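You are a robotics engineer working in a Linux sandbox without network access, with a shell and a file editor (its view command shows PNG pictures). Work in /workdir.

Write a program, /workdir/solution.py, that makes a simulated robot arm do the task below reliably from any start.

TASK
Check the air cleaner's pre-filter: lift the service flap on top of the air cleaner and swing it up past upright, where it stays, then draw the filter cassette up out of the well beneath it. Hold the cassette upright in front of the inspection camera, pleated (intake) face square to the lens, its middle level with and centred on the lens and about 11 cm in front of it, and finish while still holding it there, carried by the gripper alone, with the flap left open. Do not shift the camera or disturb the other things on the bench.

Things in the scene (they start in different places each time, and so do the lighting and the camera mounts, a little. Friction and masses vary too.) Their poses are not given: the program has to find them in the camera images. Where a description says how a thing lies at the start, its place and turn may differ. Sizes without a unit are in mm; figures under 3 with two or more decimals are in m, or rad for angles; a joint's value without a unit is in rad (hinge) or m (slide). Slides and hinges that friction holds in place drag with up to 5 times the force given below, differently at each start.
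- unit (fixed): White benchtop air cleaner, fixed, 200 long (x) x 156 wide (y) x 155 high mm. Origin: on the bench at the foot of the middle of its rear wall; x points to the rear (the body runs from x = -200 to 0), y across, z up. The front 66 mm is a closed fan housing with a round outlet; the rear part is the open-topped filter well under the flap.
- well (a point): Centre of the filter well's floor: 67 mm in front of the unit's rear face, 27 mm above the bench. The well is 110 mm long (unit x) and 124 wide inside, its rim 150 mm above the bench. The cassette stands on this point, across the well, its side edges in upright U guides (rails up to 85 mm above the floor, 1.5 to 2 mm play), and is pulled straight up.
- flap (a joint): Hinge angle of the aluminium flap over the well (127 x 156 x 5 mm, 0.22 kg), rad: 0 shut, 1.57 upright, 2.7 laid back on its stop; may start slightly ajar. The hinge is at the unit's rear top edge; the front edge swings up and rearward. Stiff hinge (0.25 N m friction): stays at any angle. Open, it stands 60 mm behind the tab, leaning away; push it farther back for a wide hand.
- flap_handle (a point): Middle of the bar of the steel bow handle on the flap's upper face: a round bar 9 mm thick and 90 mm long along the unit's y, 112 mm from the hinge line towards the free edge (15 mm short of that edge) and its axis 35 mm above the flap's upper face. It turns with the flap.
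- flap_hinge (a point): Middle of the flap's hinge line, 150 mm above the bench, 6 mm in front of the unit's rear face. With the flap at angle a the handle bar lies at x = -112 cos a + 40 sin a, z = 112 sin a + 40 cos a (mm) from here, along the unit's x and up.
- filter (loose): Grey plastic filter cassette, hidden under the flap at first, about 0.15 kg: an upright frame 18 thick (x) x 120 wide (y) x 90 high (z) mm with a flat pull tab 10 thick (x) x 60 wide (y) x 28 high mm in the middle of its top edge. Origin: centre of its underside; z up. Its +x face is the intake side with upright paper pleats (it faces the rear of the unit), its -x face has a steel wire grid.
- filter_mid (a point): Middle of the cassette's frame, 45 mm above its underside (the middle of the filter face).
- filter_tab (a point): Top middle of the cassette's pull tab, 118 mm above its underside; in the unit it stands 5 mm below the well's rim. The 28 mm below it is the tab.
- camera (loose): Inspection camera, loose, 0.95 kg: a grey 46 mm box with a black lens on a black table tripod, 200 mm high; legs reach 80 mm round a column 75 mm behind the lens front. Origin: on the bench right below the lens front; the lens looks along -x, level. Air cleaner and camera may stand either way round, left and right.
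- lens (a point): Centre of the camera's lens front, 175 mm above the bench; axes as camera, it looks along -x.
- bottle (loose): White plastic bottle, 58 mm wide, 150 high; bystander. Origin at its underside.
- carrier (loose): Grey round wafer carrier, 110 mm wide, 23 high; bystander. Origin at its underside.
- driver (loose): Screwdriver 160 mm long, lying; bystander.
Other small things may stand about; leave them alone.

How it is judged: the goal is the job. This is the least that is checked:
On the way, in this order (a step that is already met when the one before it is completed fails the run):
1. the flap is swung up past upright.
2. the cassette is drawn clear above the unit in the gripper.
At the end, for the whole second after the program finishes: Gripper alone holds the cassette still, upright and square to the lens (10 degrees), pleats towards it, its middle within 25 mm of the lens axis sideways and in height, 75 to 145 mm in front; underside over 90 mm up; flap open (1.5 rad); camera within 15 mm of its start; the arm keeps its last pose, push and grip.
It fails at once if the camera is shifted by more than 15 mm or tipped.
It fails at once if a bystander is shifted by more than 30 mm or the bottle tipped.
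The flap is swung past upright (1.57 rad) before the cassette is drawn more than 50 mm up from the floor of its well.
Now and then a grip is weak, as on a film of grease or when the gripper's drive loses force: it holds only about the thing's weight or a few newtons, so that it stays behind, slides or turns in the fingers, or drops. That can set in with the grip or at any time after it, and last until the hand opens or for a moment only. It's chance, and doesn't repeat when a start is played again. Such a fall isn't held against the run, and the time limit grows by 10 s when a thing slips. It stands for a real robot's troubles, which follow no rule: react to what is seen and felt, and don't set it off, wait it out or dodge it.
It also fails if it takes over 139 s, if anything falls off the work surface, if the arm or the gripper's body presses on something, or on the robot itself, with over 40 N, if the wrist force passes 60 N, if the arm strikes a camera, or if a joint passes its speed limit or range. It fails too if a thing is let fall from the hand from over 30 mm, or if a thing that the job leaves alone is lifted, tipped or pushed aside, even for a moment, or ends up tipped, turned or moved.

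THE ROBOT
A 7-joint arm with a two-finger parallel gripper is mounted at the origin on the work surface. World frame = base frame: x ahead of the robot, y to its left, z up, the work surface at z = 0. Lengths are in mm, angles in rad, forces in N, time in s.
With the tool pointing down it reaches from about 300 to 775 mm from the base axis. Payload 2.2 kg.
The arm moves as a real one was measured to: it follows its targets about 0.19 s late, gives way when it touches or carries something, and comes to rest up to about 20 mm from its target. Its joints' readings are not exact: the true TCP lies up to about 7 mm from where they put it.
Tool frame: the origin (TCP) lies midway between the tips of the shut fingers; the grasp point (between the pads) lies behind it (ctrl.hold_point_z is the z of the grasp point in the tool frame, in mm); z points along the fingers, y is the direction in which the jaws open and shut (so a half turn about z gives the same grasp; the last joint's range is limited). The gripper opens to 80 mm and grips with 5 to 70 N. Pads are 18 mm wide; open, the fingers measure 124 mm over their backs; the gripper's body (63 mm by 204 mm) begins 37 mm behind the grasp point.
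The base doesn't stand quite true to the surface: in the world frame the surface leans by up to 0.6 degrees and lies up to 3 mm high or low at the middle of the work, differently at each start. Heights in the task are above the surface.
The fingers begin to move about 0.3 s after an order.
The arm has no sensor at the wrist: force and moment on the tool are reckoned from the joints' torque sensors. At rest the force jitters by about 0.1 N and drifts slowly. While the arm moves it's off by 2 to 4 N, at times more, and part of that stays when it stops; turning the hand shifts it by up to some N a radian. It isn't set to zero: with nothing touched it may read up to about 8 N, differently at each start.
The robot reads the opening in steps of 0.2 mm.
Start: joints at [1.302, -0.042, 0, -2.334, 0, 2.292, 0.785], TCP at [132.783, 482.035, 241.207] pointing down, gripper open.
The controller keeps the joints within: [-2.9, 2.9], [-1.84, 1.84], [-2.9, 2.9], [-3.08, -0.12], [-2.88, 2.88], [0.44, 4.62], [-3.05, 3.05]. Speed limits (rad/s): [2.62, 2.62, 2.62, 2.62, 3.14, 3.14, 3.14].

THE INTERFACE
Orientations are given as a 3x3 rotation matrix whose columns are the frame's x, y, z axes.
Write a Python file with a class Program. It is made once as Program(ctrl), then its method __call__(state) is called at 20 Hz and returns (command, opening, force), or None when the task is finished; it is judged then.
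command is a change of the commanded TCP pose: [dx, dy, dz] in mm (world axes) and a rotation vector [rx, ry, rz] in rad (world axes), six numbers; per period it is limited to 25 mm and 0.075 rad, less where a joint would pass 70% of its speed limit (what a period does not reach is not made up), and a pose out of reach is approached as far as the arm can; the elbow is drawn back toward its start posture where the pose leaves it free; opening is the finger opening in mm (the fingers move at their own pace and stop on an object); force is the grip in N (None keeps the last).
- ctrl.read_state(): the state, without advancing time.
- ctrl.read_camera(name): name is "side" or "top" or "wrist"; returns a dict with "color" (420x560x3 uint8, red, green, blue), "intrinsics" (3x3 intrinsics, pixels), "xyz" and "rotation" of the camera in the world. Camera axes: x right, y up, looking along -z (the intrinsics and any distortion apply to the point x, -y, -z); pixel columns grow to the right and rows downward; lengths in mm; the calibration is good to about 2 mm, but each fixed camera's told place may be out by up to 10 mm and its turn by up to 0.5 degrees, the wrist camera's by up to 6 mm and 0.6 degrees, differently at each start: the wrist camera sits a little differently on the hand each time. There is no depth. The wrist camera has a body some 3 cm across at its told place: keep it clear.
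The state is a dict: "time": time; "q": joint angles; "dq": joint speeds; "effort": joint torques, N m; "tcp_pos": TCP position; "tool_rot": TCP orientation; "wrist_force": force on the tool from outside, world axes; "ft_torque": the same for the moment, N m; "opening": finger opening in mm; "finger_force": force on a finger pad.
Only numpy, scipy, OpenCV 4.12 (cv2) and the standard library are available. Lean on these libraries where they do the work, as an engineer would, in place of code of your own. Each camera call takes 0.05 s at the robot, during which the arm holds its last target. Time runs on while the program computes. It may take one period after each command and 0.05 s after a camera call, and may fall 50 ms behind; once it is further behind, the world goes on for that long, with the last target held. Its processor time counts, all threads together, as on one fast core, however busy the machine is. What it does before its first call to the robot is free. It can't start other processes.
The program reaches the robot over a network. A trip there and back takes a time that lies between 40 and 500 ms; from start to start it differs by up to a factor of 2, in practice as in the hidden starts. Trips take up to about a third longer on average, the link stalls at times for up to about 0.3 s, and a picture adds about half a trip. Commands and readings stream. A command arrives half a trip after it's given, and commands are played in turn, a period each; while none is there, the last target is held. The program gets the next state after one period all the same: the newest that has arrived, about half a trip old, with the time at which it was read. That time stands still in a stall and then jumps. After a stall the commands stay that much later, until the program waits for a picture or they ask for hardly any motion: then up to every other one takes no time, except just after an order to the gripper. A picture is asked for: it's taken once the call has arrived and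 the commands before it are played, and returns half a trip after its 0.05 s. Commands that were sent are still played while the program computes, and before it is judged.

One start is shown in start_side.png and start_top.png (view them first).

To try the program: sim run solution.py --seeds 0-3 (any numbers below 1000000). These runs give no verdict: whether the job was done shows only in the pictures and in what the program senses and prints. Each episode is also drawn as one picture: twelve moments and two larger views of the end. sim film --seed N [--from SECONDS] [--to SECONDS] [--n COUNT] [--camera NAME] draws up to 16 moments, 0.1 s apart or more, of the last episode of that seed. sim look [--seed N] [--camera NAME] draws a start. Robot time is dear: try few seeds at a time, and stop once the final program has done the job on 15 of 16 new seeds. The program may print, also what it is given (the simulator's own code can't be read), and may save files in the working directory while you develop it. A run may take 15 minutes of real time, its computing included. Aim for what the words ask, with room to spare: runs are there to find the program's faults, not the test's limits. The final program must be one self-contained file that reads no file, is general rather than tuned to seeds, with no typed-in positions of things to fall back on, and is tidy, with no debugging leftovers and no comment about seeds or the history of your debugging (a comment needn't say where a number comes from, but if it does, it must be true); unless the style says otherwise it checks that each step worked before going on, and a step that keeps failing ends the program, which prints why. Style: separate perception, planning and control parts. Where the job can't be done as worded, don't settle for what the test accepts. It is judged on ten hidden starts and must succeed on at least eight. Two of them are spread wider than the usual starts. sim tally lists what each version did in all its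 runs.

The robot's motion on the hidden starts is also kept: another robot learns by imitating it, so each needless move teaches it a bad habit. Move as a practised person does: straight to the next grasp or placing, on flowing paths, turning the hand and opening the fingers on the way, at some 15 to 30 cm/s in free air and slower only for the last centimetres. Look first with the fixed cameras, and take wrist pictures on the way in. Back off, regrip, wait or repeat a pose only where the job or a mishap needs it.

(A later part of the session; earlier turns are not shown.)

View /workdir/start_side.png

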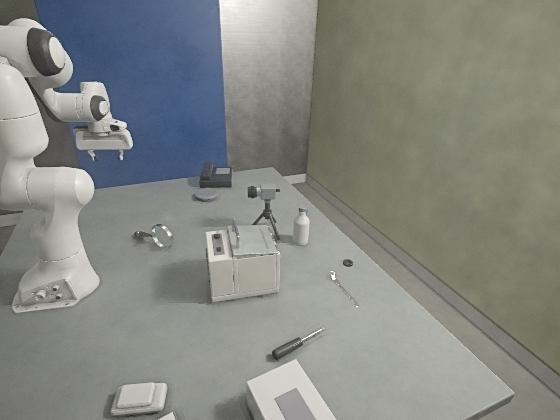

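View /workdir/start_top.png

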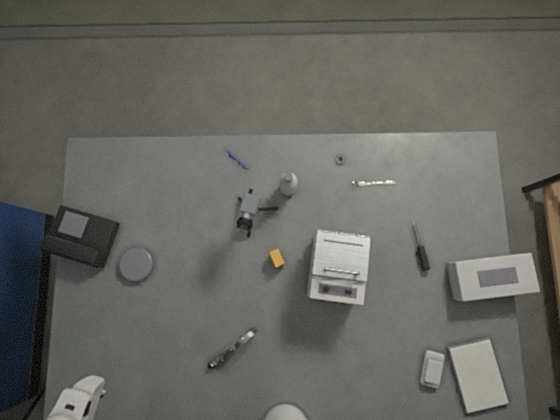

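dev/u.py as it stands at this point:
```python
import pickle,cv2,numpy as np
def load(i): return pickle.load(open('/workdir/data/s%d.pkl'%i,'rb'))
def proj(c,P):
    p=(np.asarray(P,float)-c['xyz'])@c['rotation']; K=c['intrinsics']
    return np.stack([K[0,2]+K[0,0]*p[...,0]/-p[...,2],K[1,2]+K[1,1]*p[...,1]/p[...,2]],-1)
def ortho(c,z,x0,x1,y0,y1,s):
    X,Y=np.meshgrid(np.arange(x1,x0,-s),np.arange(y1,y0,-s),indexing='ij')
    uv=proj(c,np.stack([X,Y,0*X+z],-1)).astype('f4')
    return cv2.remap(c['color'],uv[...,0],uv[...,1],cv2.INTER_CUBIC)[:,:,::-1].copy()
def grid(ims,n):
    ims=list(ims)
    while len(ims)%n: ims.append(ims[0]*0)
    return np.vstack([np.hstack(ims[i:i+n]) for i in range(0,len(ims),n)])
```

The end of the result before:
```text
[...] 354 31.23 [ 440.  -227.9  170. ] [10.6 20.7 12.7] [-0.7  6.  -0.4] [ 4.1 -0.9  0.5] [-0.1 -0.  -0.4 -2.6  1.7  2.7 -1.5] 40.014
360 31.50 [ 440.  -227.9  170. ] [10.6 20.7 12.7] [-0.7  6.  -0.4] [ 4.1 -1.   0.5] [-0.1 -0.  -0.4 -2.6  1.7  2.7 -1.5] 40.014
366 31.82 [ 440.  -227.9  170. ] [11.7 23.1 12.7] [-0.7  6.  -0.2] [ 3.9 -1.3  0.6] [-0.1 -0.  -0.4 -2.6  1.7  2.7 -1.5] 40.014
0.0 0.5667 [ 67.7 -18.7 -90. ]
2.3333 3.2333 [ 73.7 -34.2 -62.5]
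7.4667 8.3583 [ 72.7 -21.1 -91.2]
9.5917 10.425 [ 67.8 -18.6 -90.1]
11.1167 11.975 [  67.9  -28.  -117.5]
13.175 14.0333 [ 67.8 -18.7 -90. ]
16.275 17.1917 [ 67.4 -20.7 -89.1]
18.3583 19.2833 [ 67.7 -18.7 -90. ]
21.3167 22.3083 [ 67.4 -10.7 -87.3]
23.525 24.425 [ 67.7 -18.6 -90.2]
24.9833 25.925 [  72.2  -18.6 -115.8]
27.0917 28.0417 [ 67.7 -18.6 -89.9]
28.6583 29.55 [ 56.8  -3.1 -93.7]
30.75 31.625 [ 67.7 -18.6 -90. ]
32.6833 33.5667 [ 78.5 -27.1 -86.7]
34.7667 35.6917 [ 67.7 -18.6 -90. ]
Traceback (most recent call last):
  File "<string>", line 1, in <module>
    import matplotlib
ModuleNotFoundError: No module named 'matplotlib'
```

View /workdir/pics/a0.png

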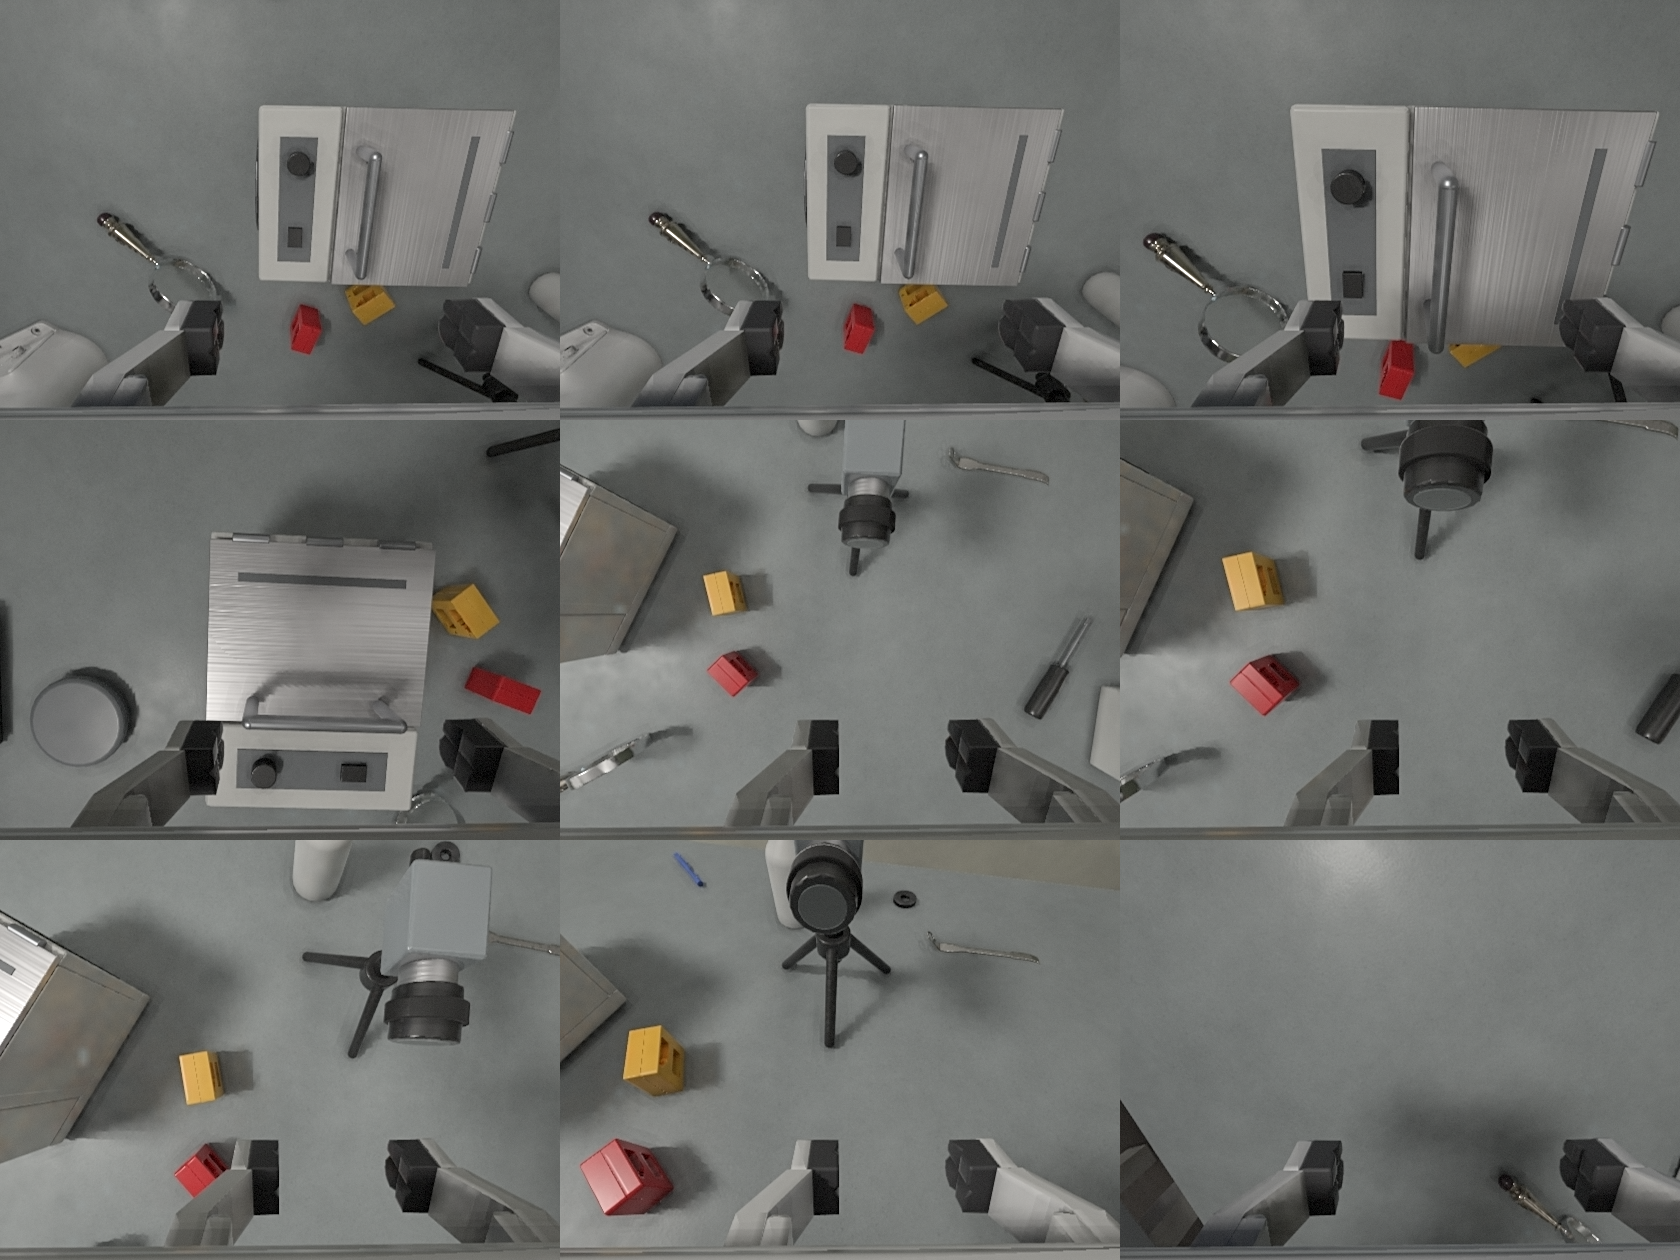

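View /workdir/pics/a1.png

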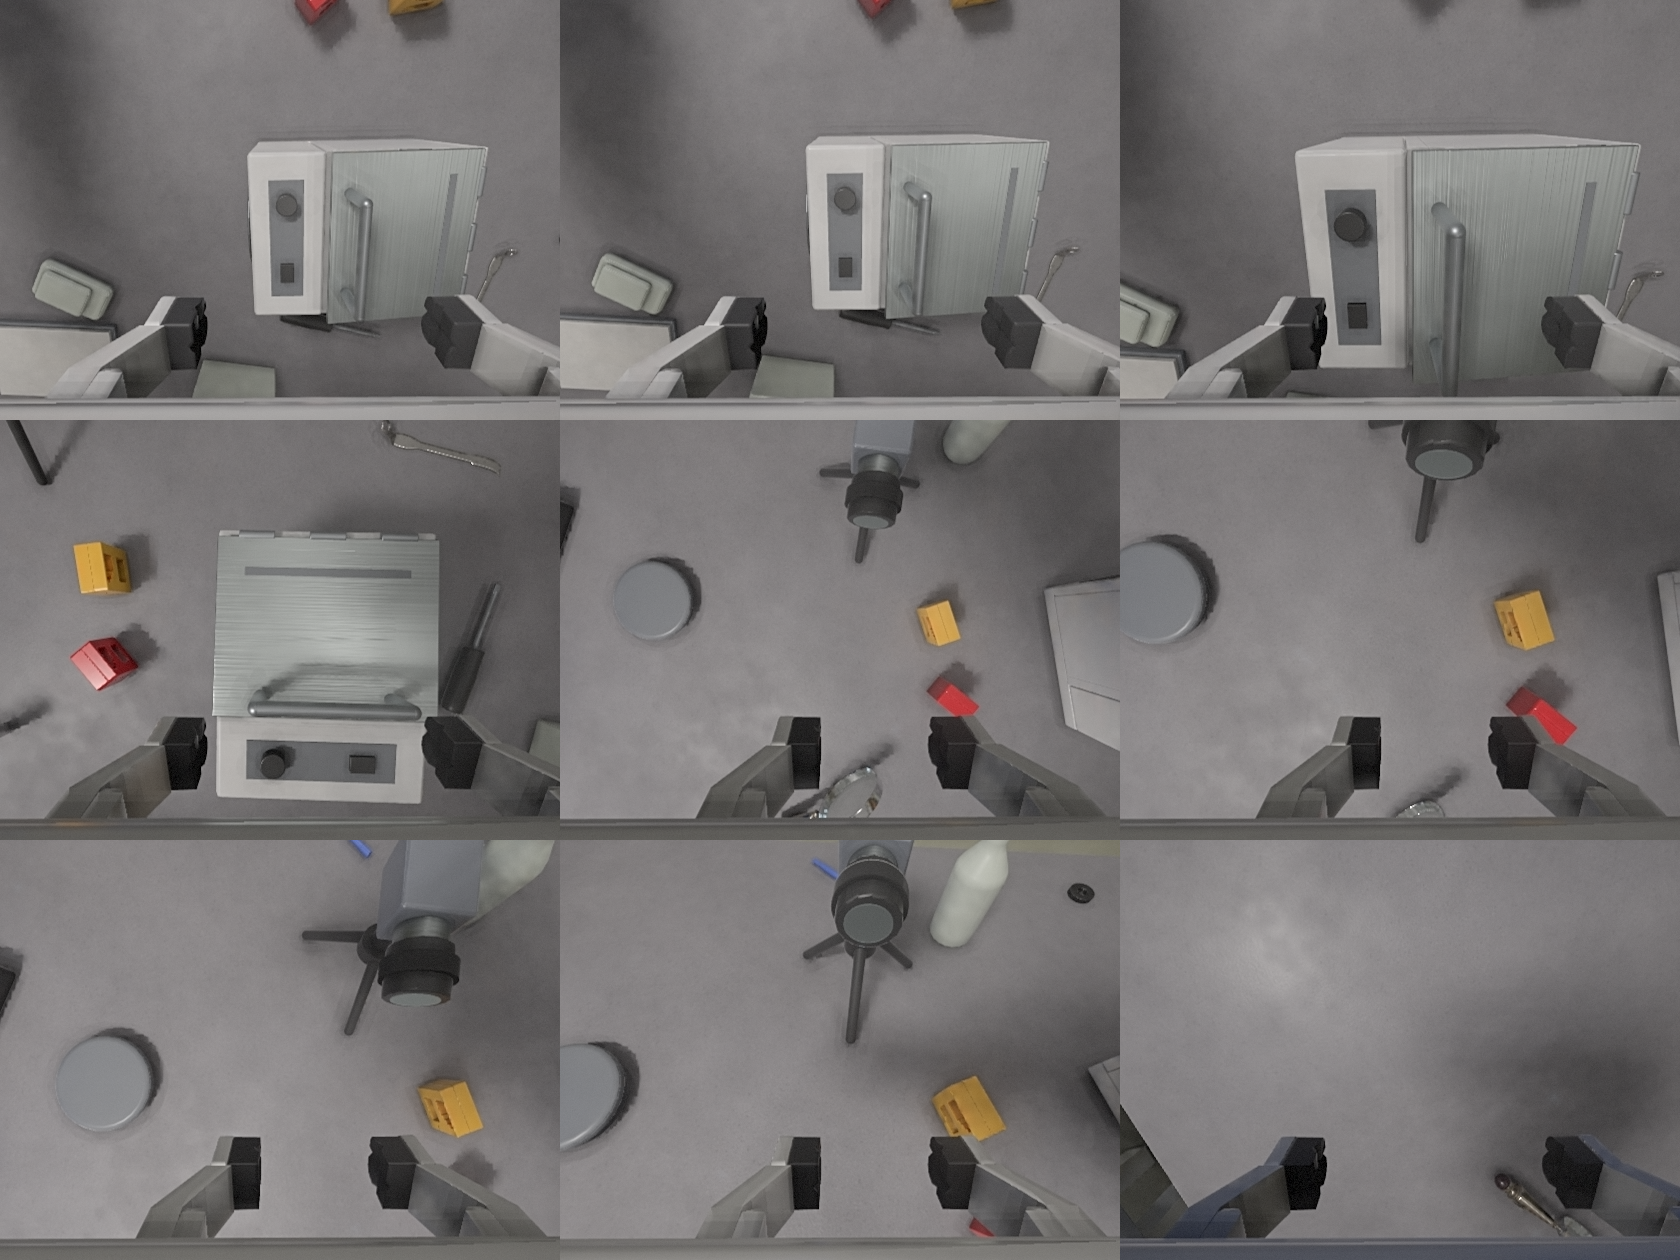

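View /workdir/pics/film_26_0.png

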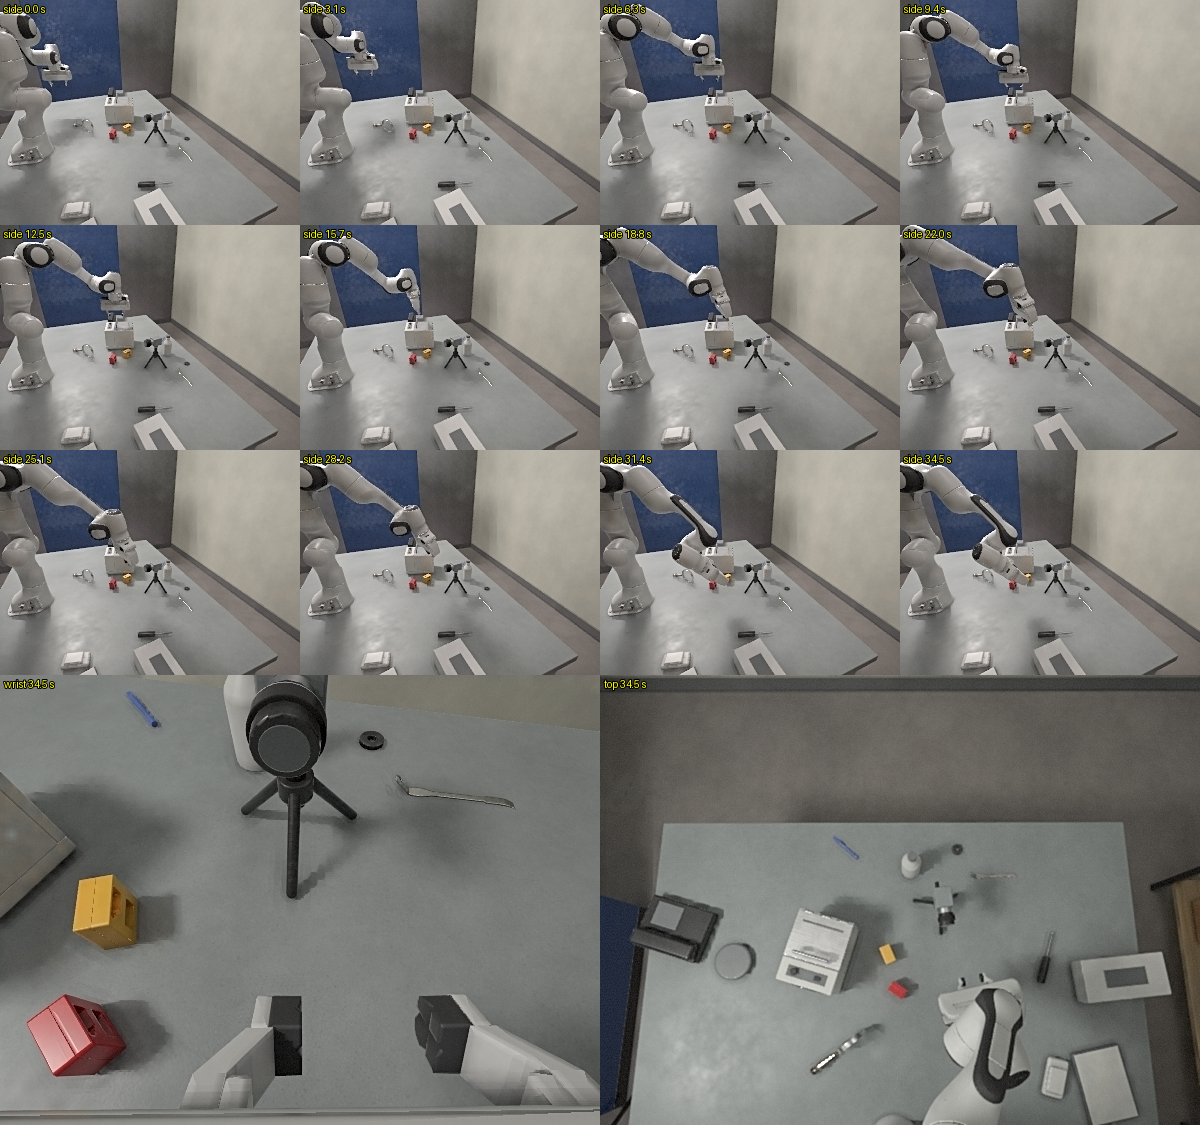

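```bash
cd /workdir/dev; python3 -c "
from u import *
ims=[]
for k in (0,1):
  log,pics=pickle.load(open('../data/sv%d.pkl'%k,'rb'))
  for j in (3,15):
    m=pics[j]['color'][280:420,140:520,::-1]; m=(255*(m/255.)**.6).astype('u1')
    ims.append(cv2.resize(m,None,fx=4,fy=4,interpolation=cv2.INTER_CUBIC))
cv2.imwrite('../pics/a.png',grid(ims[:3],1))
ims=[load(i)['wrist']['color'][270:420,100:540,::-1] for i in range(24)]
cv2.imwrite('../pics/b.png',grid(ims,3))
"
```

View /workdir/pics/a.png

View /workdir/pics/b.png

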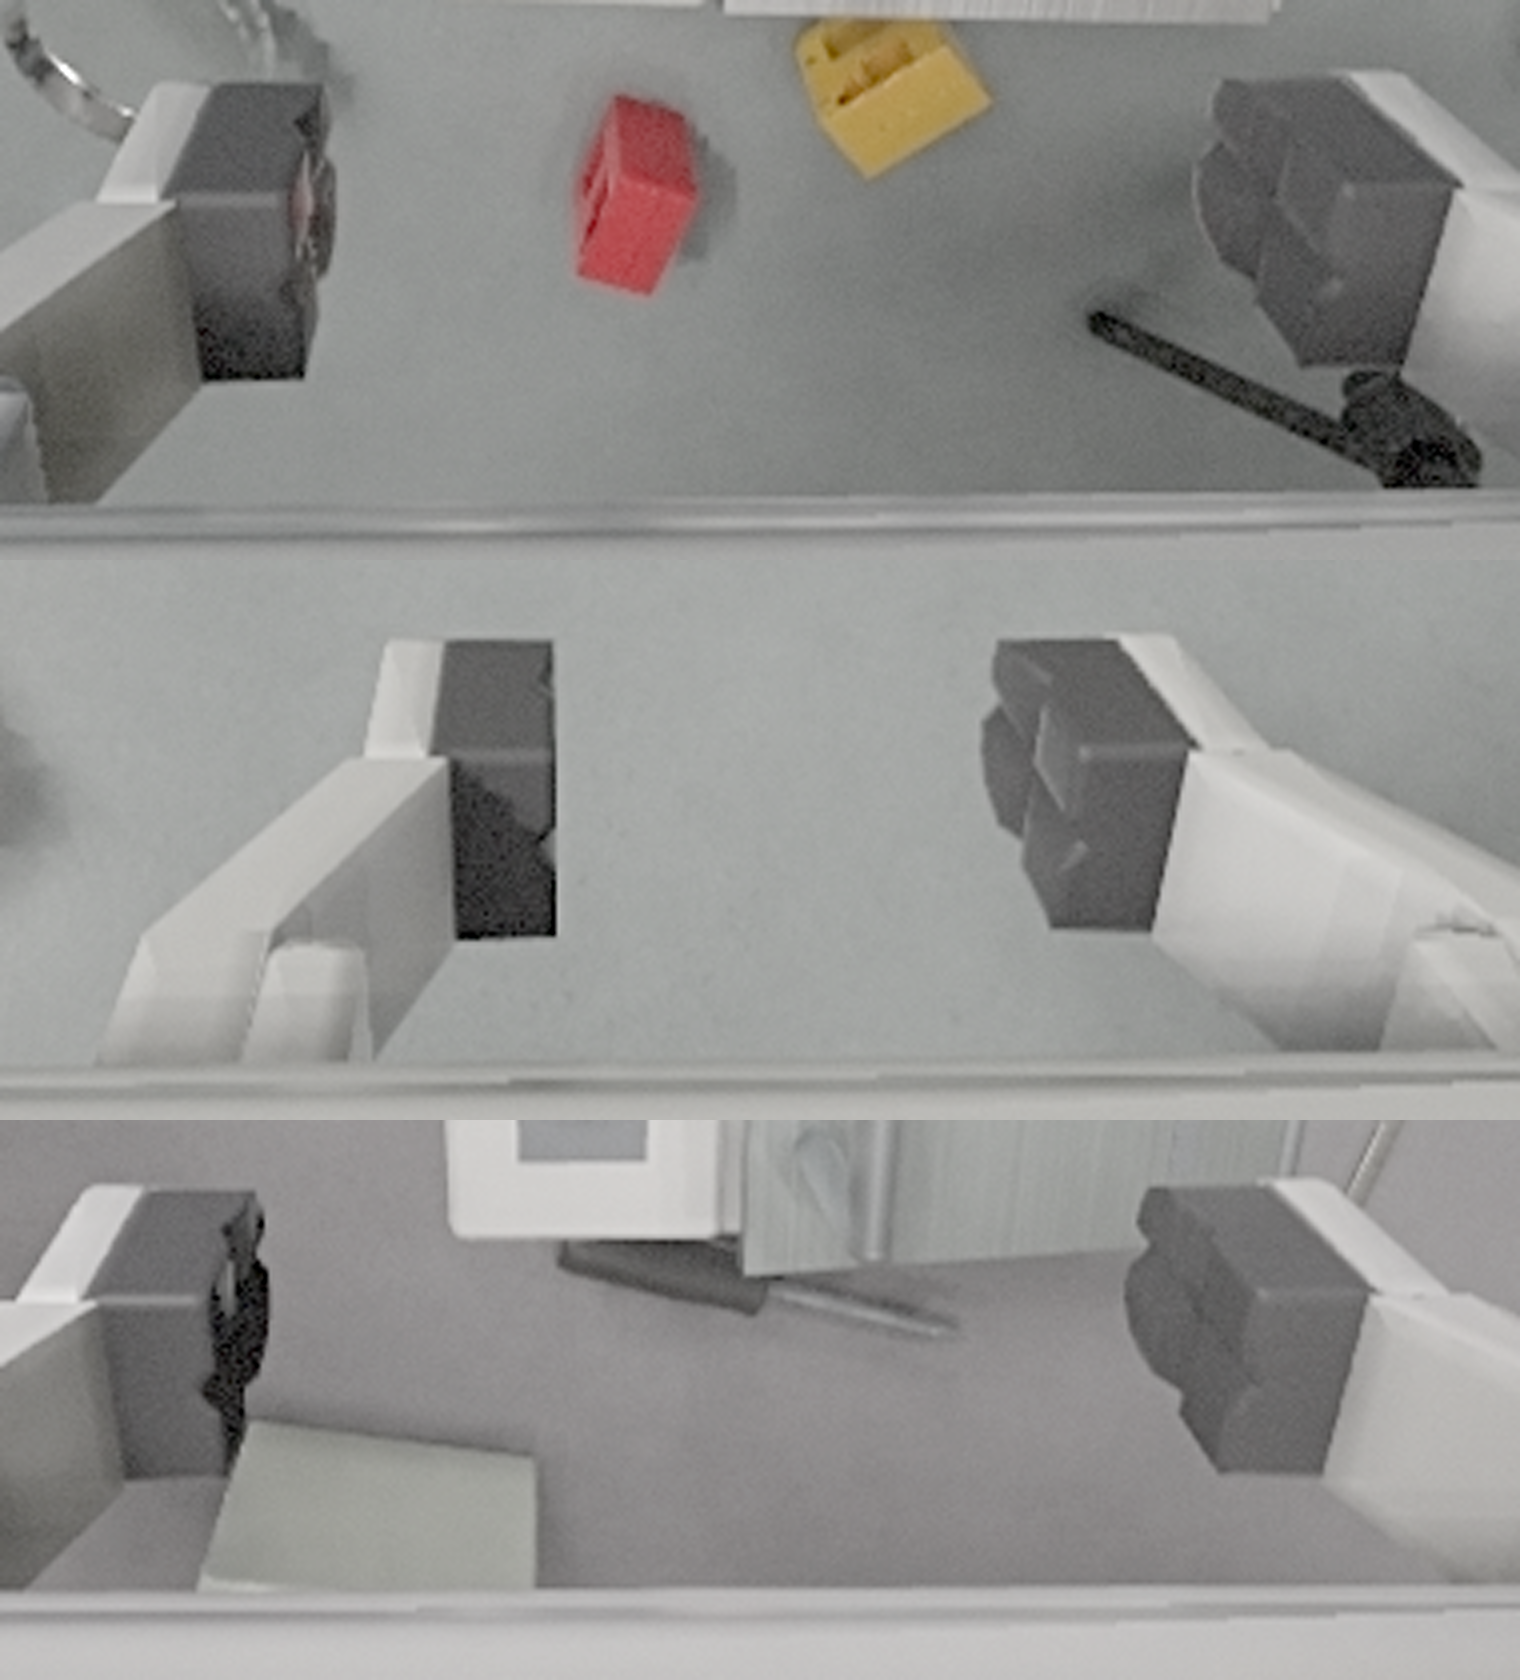

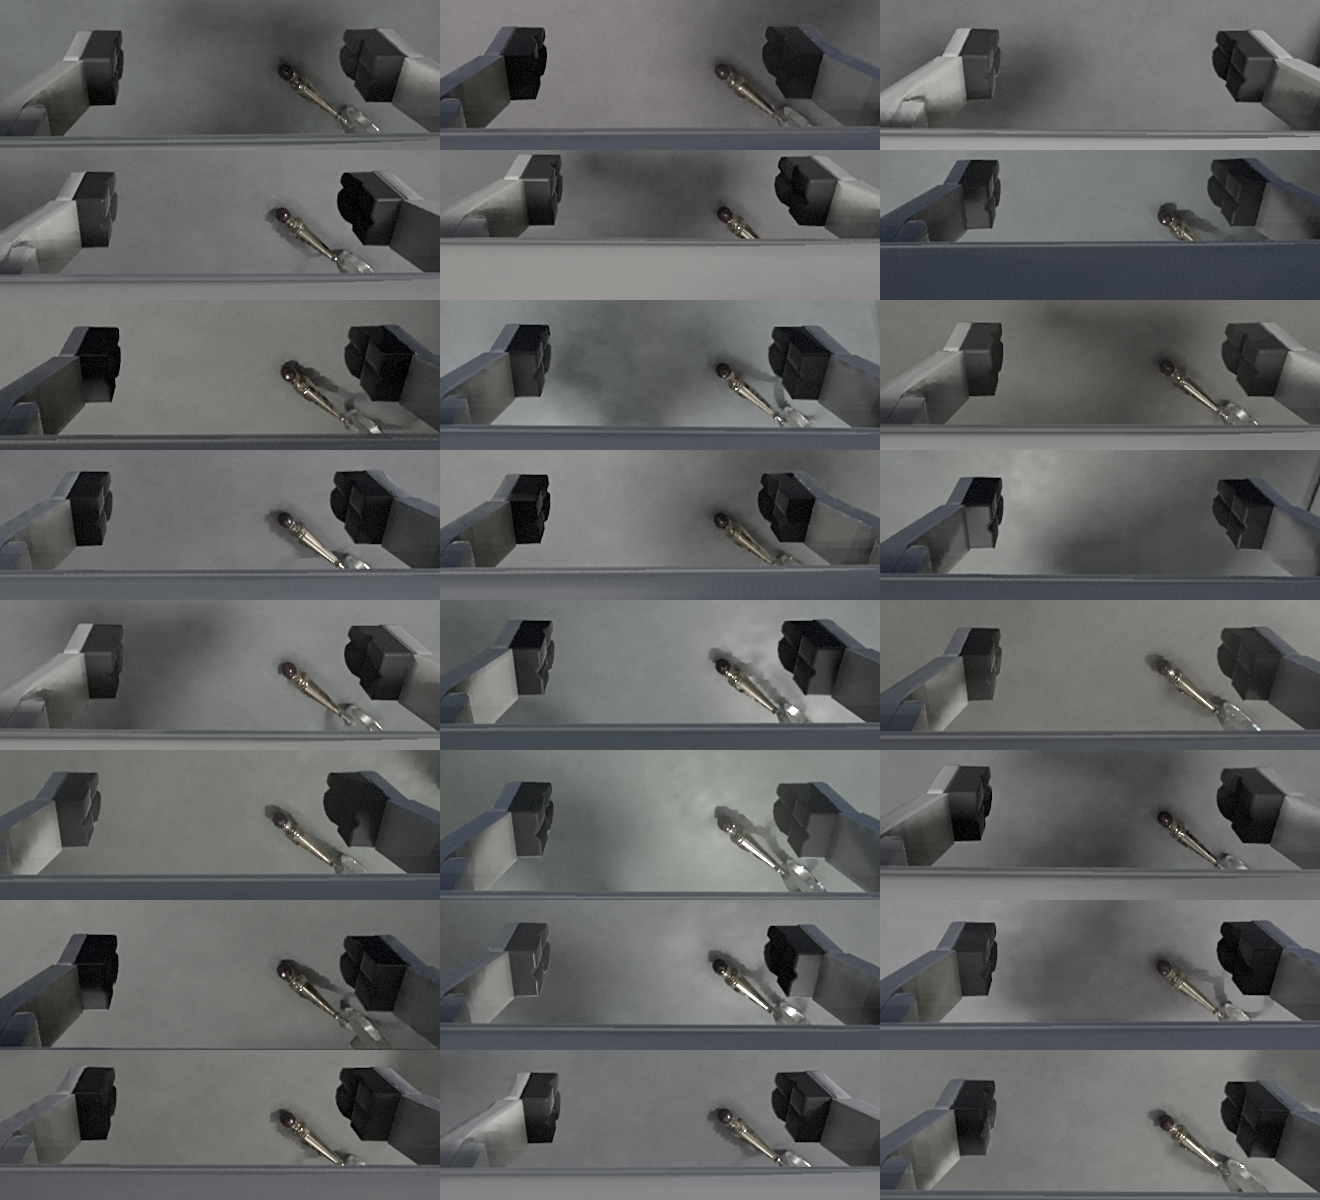

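```bash
cd /workdir/dev; cat > vis.py <<'E'
import cv2
import numpy as np
from scipy.optimize import least_squares
from scipy.spatial.transform import Rotation
X, Y, Z = np.eye(3)
def turn(v): return Rotation.from_rotvec(v).as_matrix()
class View:
    def __init__(self, shot, blur=0.8):
        self.K, self.eye, self.rot = shot["intrinsics"], np.array(shot["xyz"]), shot["rotation"]
        self.color=shot['color']
        grey = cv2.cvtColor(shot["color"], cv2.COLOR_RGB2GRAY).astype(np.float32)
        self.tone = np.log(cv2.GaussianBlur(grey, (0, 0), blur) + 20)
        self.hidden = np.zeros(grey.shape, np.float32)
    def project(self, points):
        p = (points - self.eye) @ self.rot
        depth = np.maximum(-p[..., 2:], 1.0)
        return self.K[:2, 2] + self.K[0, 0] * p[..., :2] * [1, -1] / depth
def sample(image, px, outside=None):
    m=px.astype(np.float32).reshape(-1,px.shape[-2],2)
    return cv2.remap(image, m, None, cv2.INTER_LINEAR, borderMode=cv2.BORDER_REPLICATE).reshape(px.shape[:-1])
def line(a, b, dark=(0, 0, 0), n=10):
    a, b = np.array(a, float), np.array(b, float)
    p = a + np.outer((np.arange(n) + 0.5) / n, b - a)
    return np.stack([p, np.tile((b - a) / np.linalg.norm(b - a), (n, 1)), np.tile(dark, (n, 1))], 1)
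def place(e, R, t):
    e = e @ R.T; e[:, 0] += t; return e
def normals(view, e):
    px = view.project(e[:, 0]); t = view.project(e[:, 0] + e[:, 1]) - px
    n = t[:, ::-1] * [1, -1] / (np.linalg.norm(t, axis=1, keepdims=True)+1e-9)
    s = np.sign(((view.project(e[:, 0] + e[:, 2]) - px) * n).sum(1))
    return px, n * np.where(s == 0, 1, s)[:, None], s != 0
def fit(view, model, x0, sigma, reaches=(8,4,2)):
    x = x0 = np.array(x0, float)
    for r in reaches:
        px, n, pol = normals(view, model(x))
        d = np.arange(-r - 1, r + 1.01, .25)
        prof = sample(view.tone, px[:, None] + d[:, None] * n[:, None])
        g = prof[:, :-8] - prof[:, 8:]; d = d[4:-4]
        g = np.where(pol[:, None], g, abs(g))
        k = (g * (1 - .5 * (d / r) ** 2)).argmax(1)
        w = np.clip(g[np.arange(len(k)), k] / .06, 0, 1) * (px>3).all(1)*(px<[556,416]).all(1)
        goal = px + d[k, None] * n
        def res(v):
            return np.r_[w * ((view.project(model(v)[:, 0]) - goal) * n).sum(1), .3*(v - x0) / sigma]
        s = least_squares(res, x, loss='cauchy', f_scale=r/4, x_scale=sigma, max_nfev=10); x = s.x
    return x, np.mean((w > .5) & (abs(s.fun[:len(w)]) < 1))
def draw(view, e, k=2):
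    m=cv2.resize(view.color[:,:,::-1],None,fx=k,fy=k,interpolation=cv2.INTER_CUBIC)
    for p in view.project(e[:,0]): cv2.circle(m,tuple(np.clip(((p+.5)*k-.5)*16,-1e6,1e6).astype(int).tolist()),16,(0,0,255),-1,cv2.LINE_AA,4)
    return m
E
cat > m1.py <<'E'
from vis import *
from u import load,grid,pickle
np.set_printoptions(precision=2,suppress=True,linewidth=200)
def pads(h,tw=7.,w=8.8,l=17.8):
    E=[]
    for s in(-1,1):
        E+=[line((w,s*(h+1),0),(w,s*(h+tw),0),-X,8),line((-w,s*(h+1),-l),(-w,s*(h+tw-1),-l),X,6),
            line((-w,s*h,-l),(-w,s*h,-l+5),s*Y,4),line((w-4,s*h,0),(w,s*h,0),s*Y,3),line((-3,s*h,0),(2,s*h,0),s*Y,4)]
    return np.concatenate(E)
ims=[];A=[]
for i in range(24):
    d=load(i);v=View(d['wrist']);st=d['state'];R,p=st['tool_rot'],st['tcp_pos']
    E=pads(st['opening']/2)
    g=np.arange(-7,7.1,.7);G=np.stack(np.meshgrid(g,g,g),-1).reshape(-1,3)
    e=place(E,R,p);px,n,_=normals(v,e)
    P=v.project(e[:,0]-(G@R.T)[:,None])
    sc=np.clip(sample(v.tone,P-2*n)-sample(v.tone,P+2*n),-.3,.3).mean(1)
    x0=G[sc.argmax()]
    x,q=fit(v,lambda x:place(pads(st['opening']/2,l=x[3]),R,p-R@x[:3]),[*x0,17.8],[3,3,3,1],(3,2))
    print(i,sc.max().round(2),x0,x,q.round(2));A.append(x)
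    ims.append(draw(v,place(E,R,p-R@x[:3]),3)[810:1200,420:1530])
print(np.mean(A,0),np.std(A,0))
cv2.imwrite('../pics/a.png',grid(ims[:8],2))
E
python3 m1.py
```

View /workdir/pics/a.png

```text
0 0.2 [ 4.9 -1.4 -0.7] [ 4.83 -1.21 -0.09 15.44] 0.76
1 0.19 [3.5 4.9 0. ] [ 4.46  4.98 -0.94 18.19] 0.58
2 0.2 [ 5.6  0.  -1.4] [ 6.21  0.02 -1.93 17.91] 0.56
3 0.21 [0.  0.7 1.4] [ 1.2   0.59  0.74 16.44] 0.74
4 0.2 [-2.8 -0.7 -5.6] [-3.   -0.59 -3.99 15.11] 0.66
5 0.2 [-0.7  0.7 -5.6] [ 0.42  0.85 -6.33 15.75] 0.78
6 0.2 [ 0.  -0.7  4.2] [ 1.7  -0.92  2.84 17.07] 0.7
7 0.2 [2.1 2.8 0.7] [ 3.12  2.97  0.08 17.96] 0.58
8 0.19 [ 1.4 -2.1  0. ] [ 2.   -1.52  0.03 17.62] 0.56
9 0.2 [0.  2.8 0.7] [ 1.23  2.86  0.22 15.38] 0.86
10 0.19 [ 4.9  4.2 -4.2] [ 5.75  4.67 -4.65 17.62] 0.58
11 0.2 [ 5.6 -0.7 -2.1] [ 6.4  -0.71 -2.93 17.87] 0.58
12 0.2 [ 1.4 -2.1  1.4] [ 1.91 -1.82  1.28 18.24] 0.56
13 0.19 [-2.1  1.4  3.5] [-0.54  1.52  2.54 18.31] 0.54
14 0.2 [ 3.5 -0.7  0. ] [ 4.65 -0.58 -0.61 17.92] 0.58
15 0.19 [-0.7  6.3  2.8] [ 0.53  6.21  1.87 17.37] 0.6
16 0.2 [3.5 2.1 2.8] [ 4.95  1.96  1.65 17.82] 0.64
17 0.19 [-2.8  2.1  3.5] [-2.03  1.92  2.25 18.55] 0.4
18 0.18 [5.6 0.  3.5] [ 5.47 -0.02  2.63 19.91] 0.64
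19 0.18 [ 2.8  3.5 -0.7] [ 2.78  3.46 -0.75 17.73] 0.38
20 0.2 [0.7 0.  0.7] [ 1.45  0.58  0.44 18.17] 0.58
21 0.21 [-1.4  0.7  0.7] [-0.23  0.87  0.12 17.44] 0.56
22 0.19 [ 3.5  0.  -2.8] [ 3.9   0.36 -3.02 18.05] 0.62
23 0.19 [1.4 0.7 4.9] [ 2.78  0.38  3.56 17.67] 0.58
[ 2.5   1.12 -0.21 17.48] [2.52 2.1  2.48 1.1 ]
```

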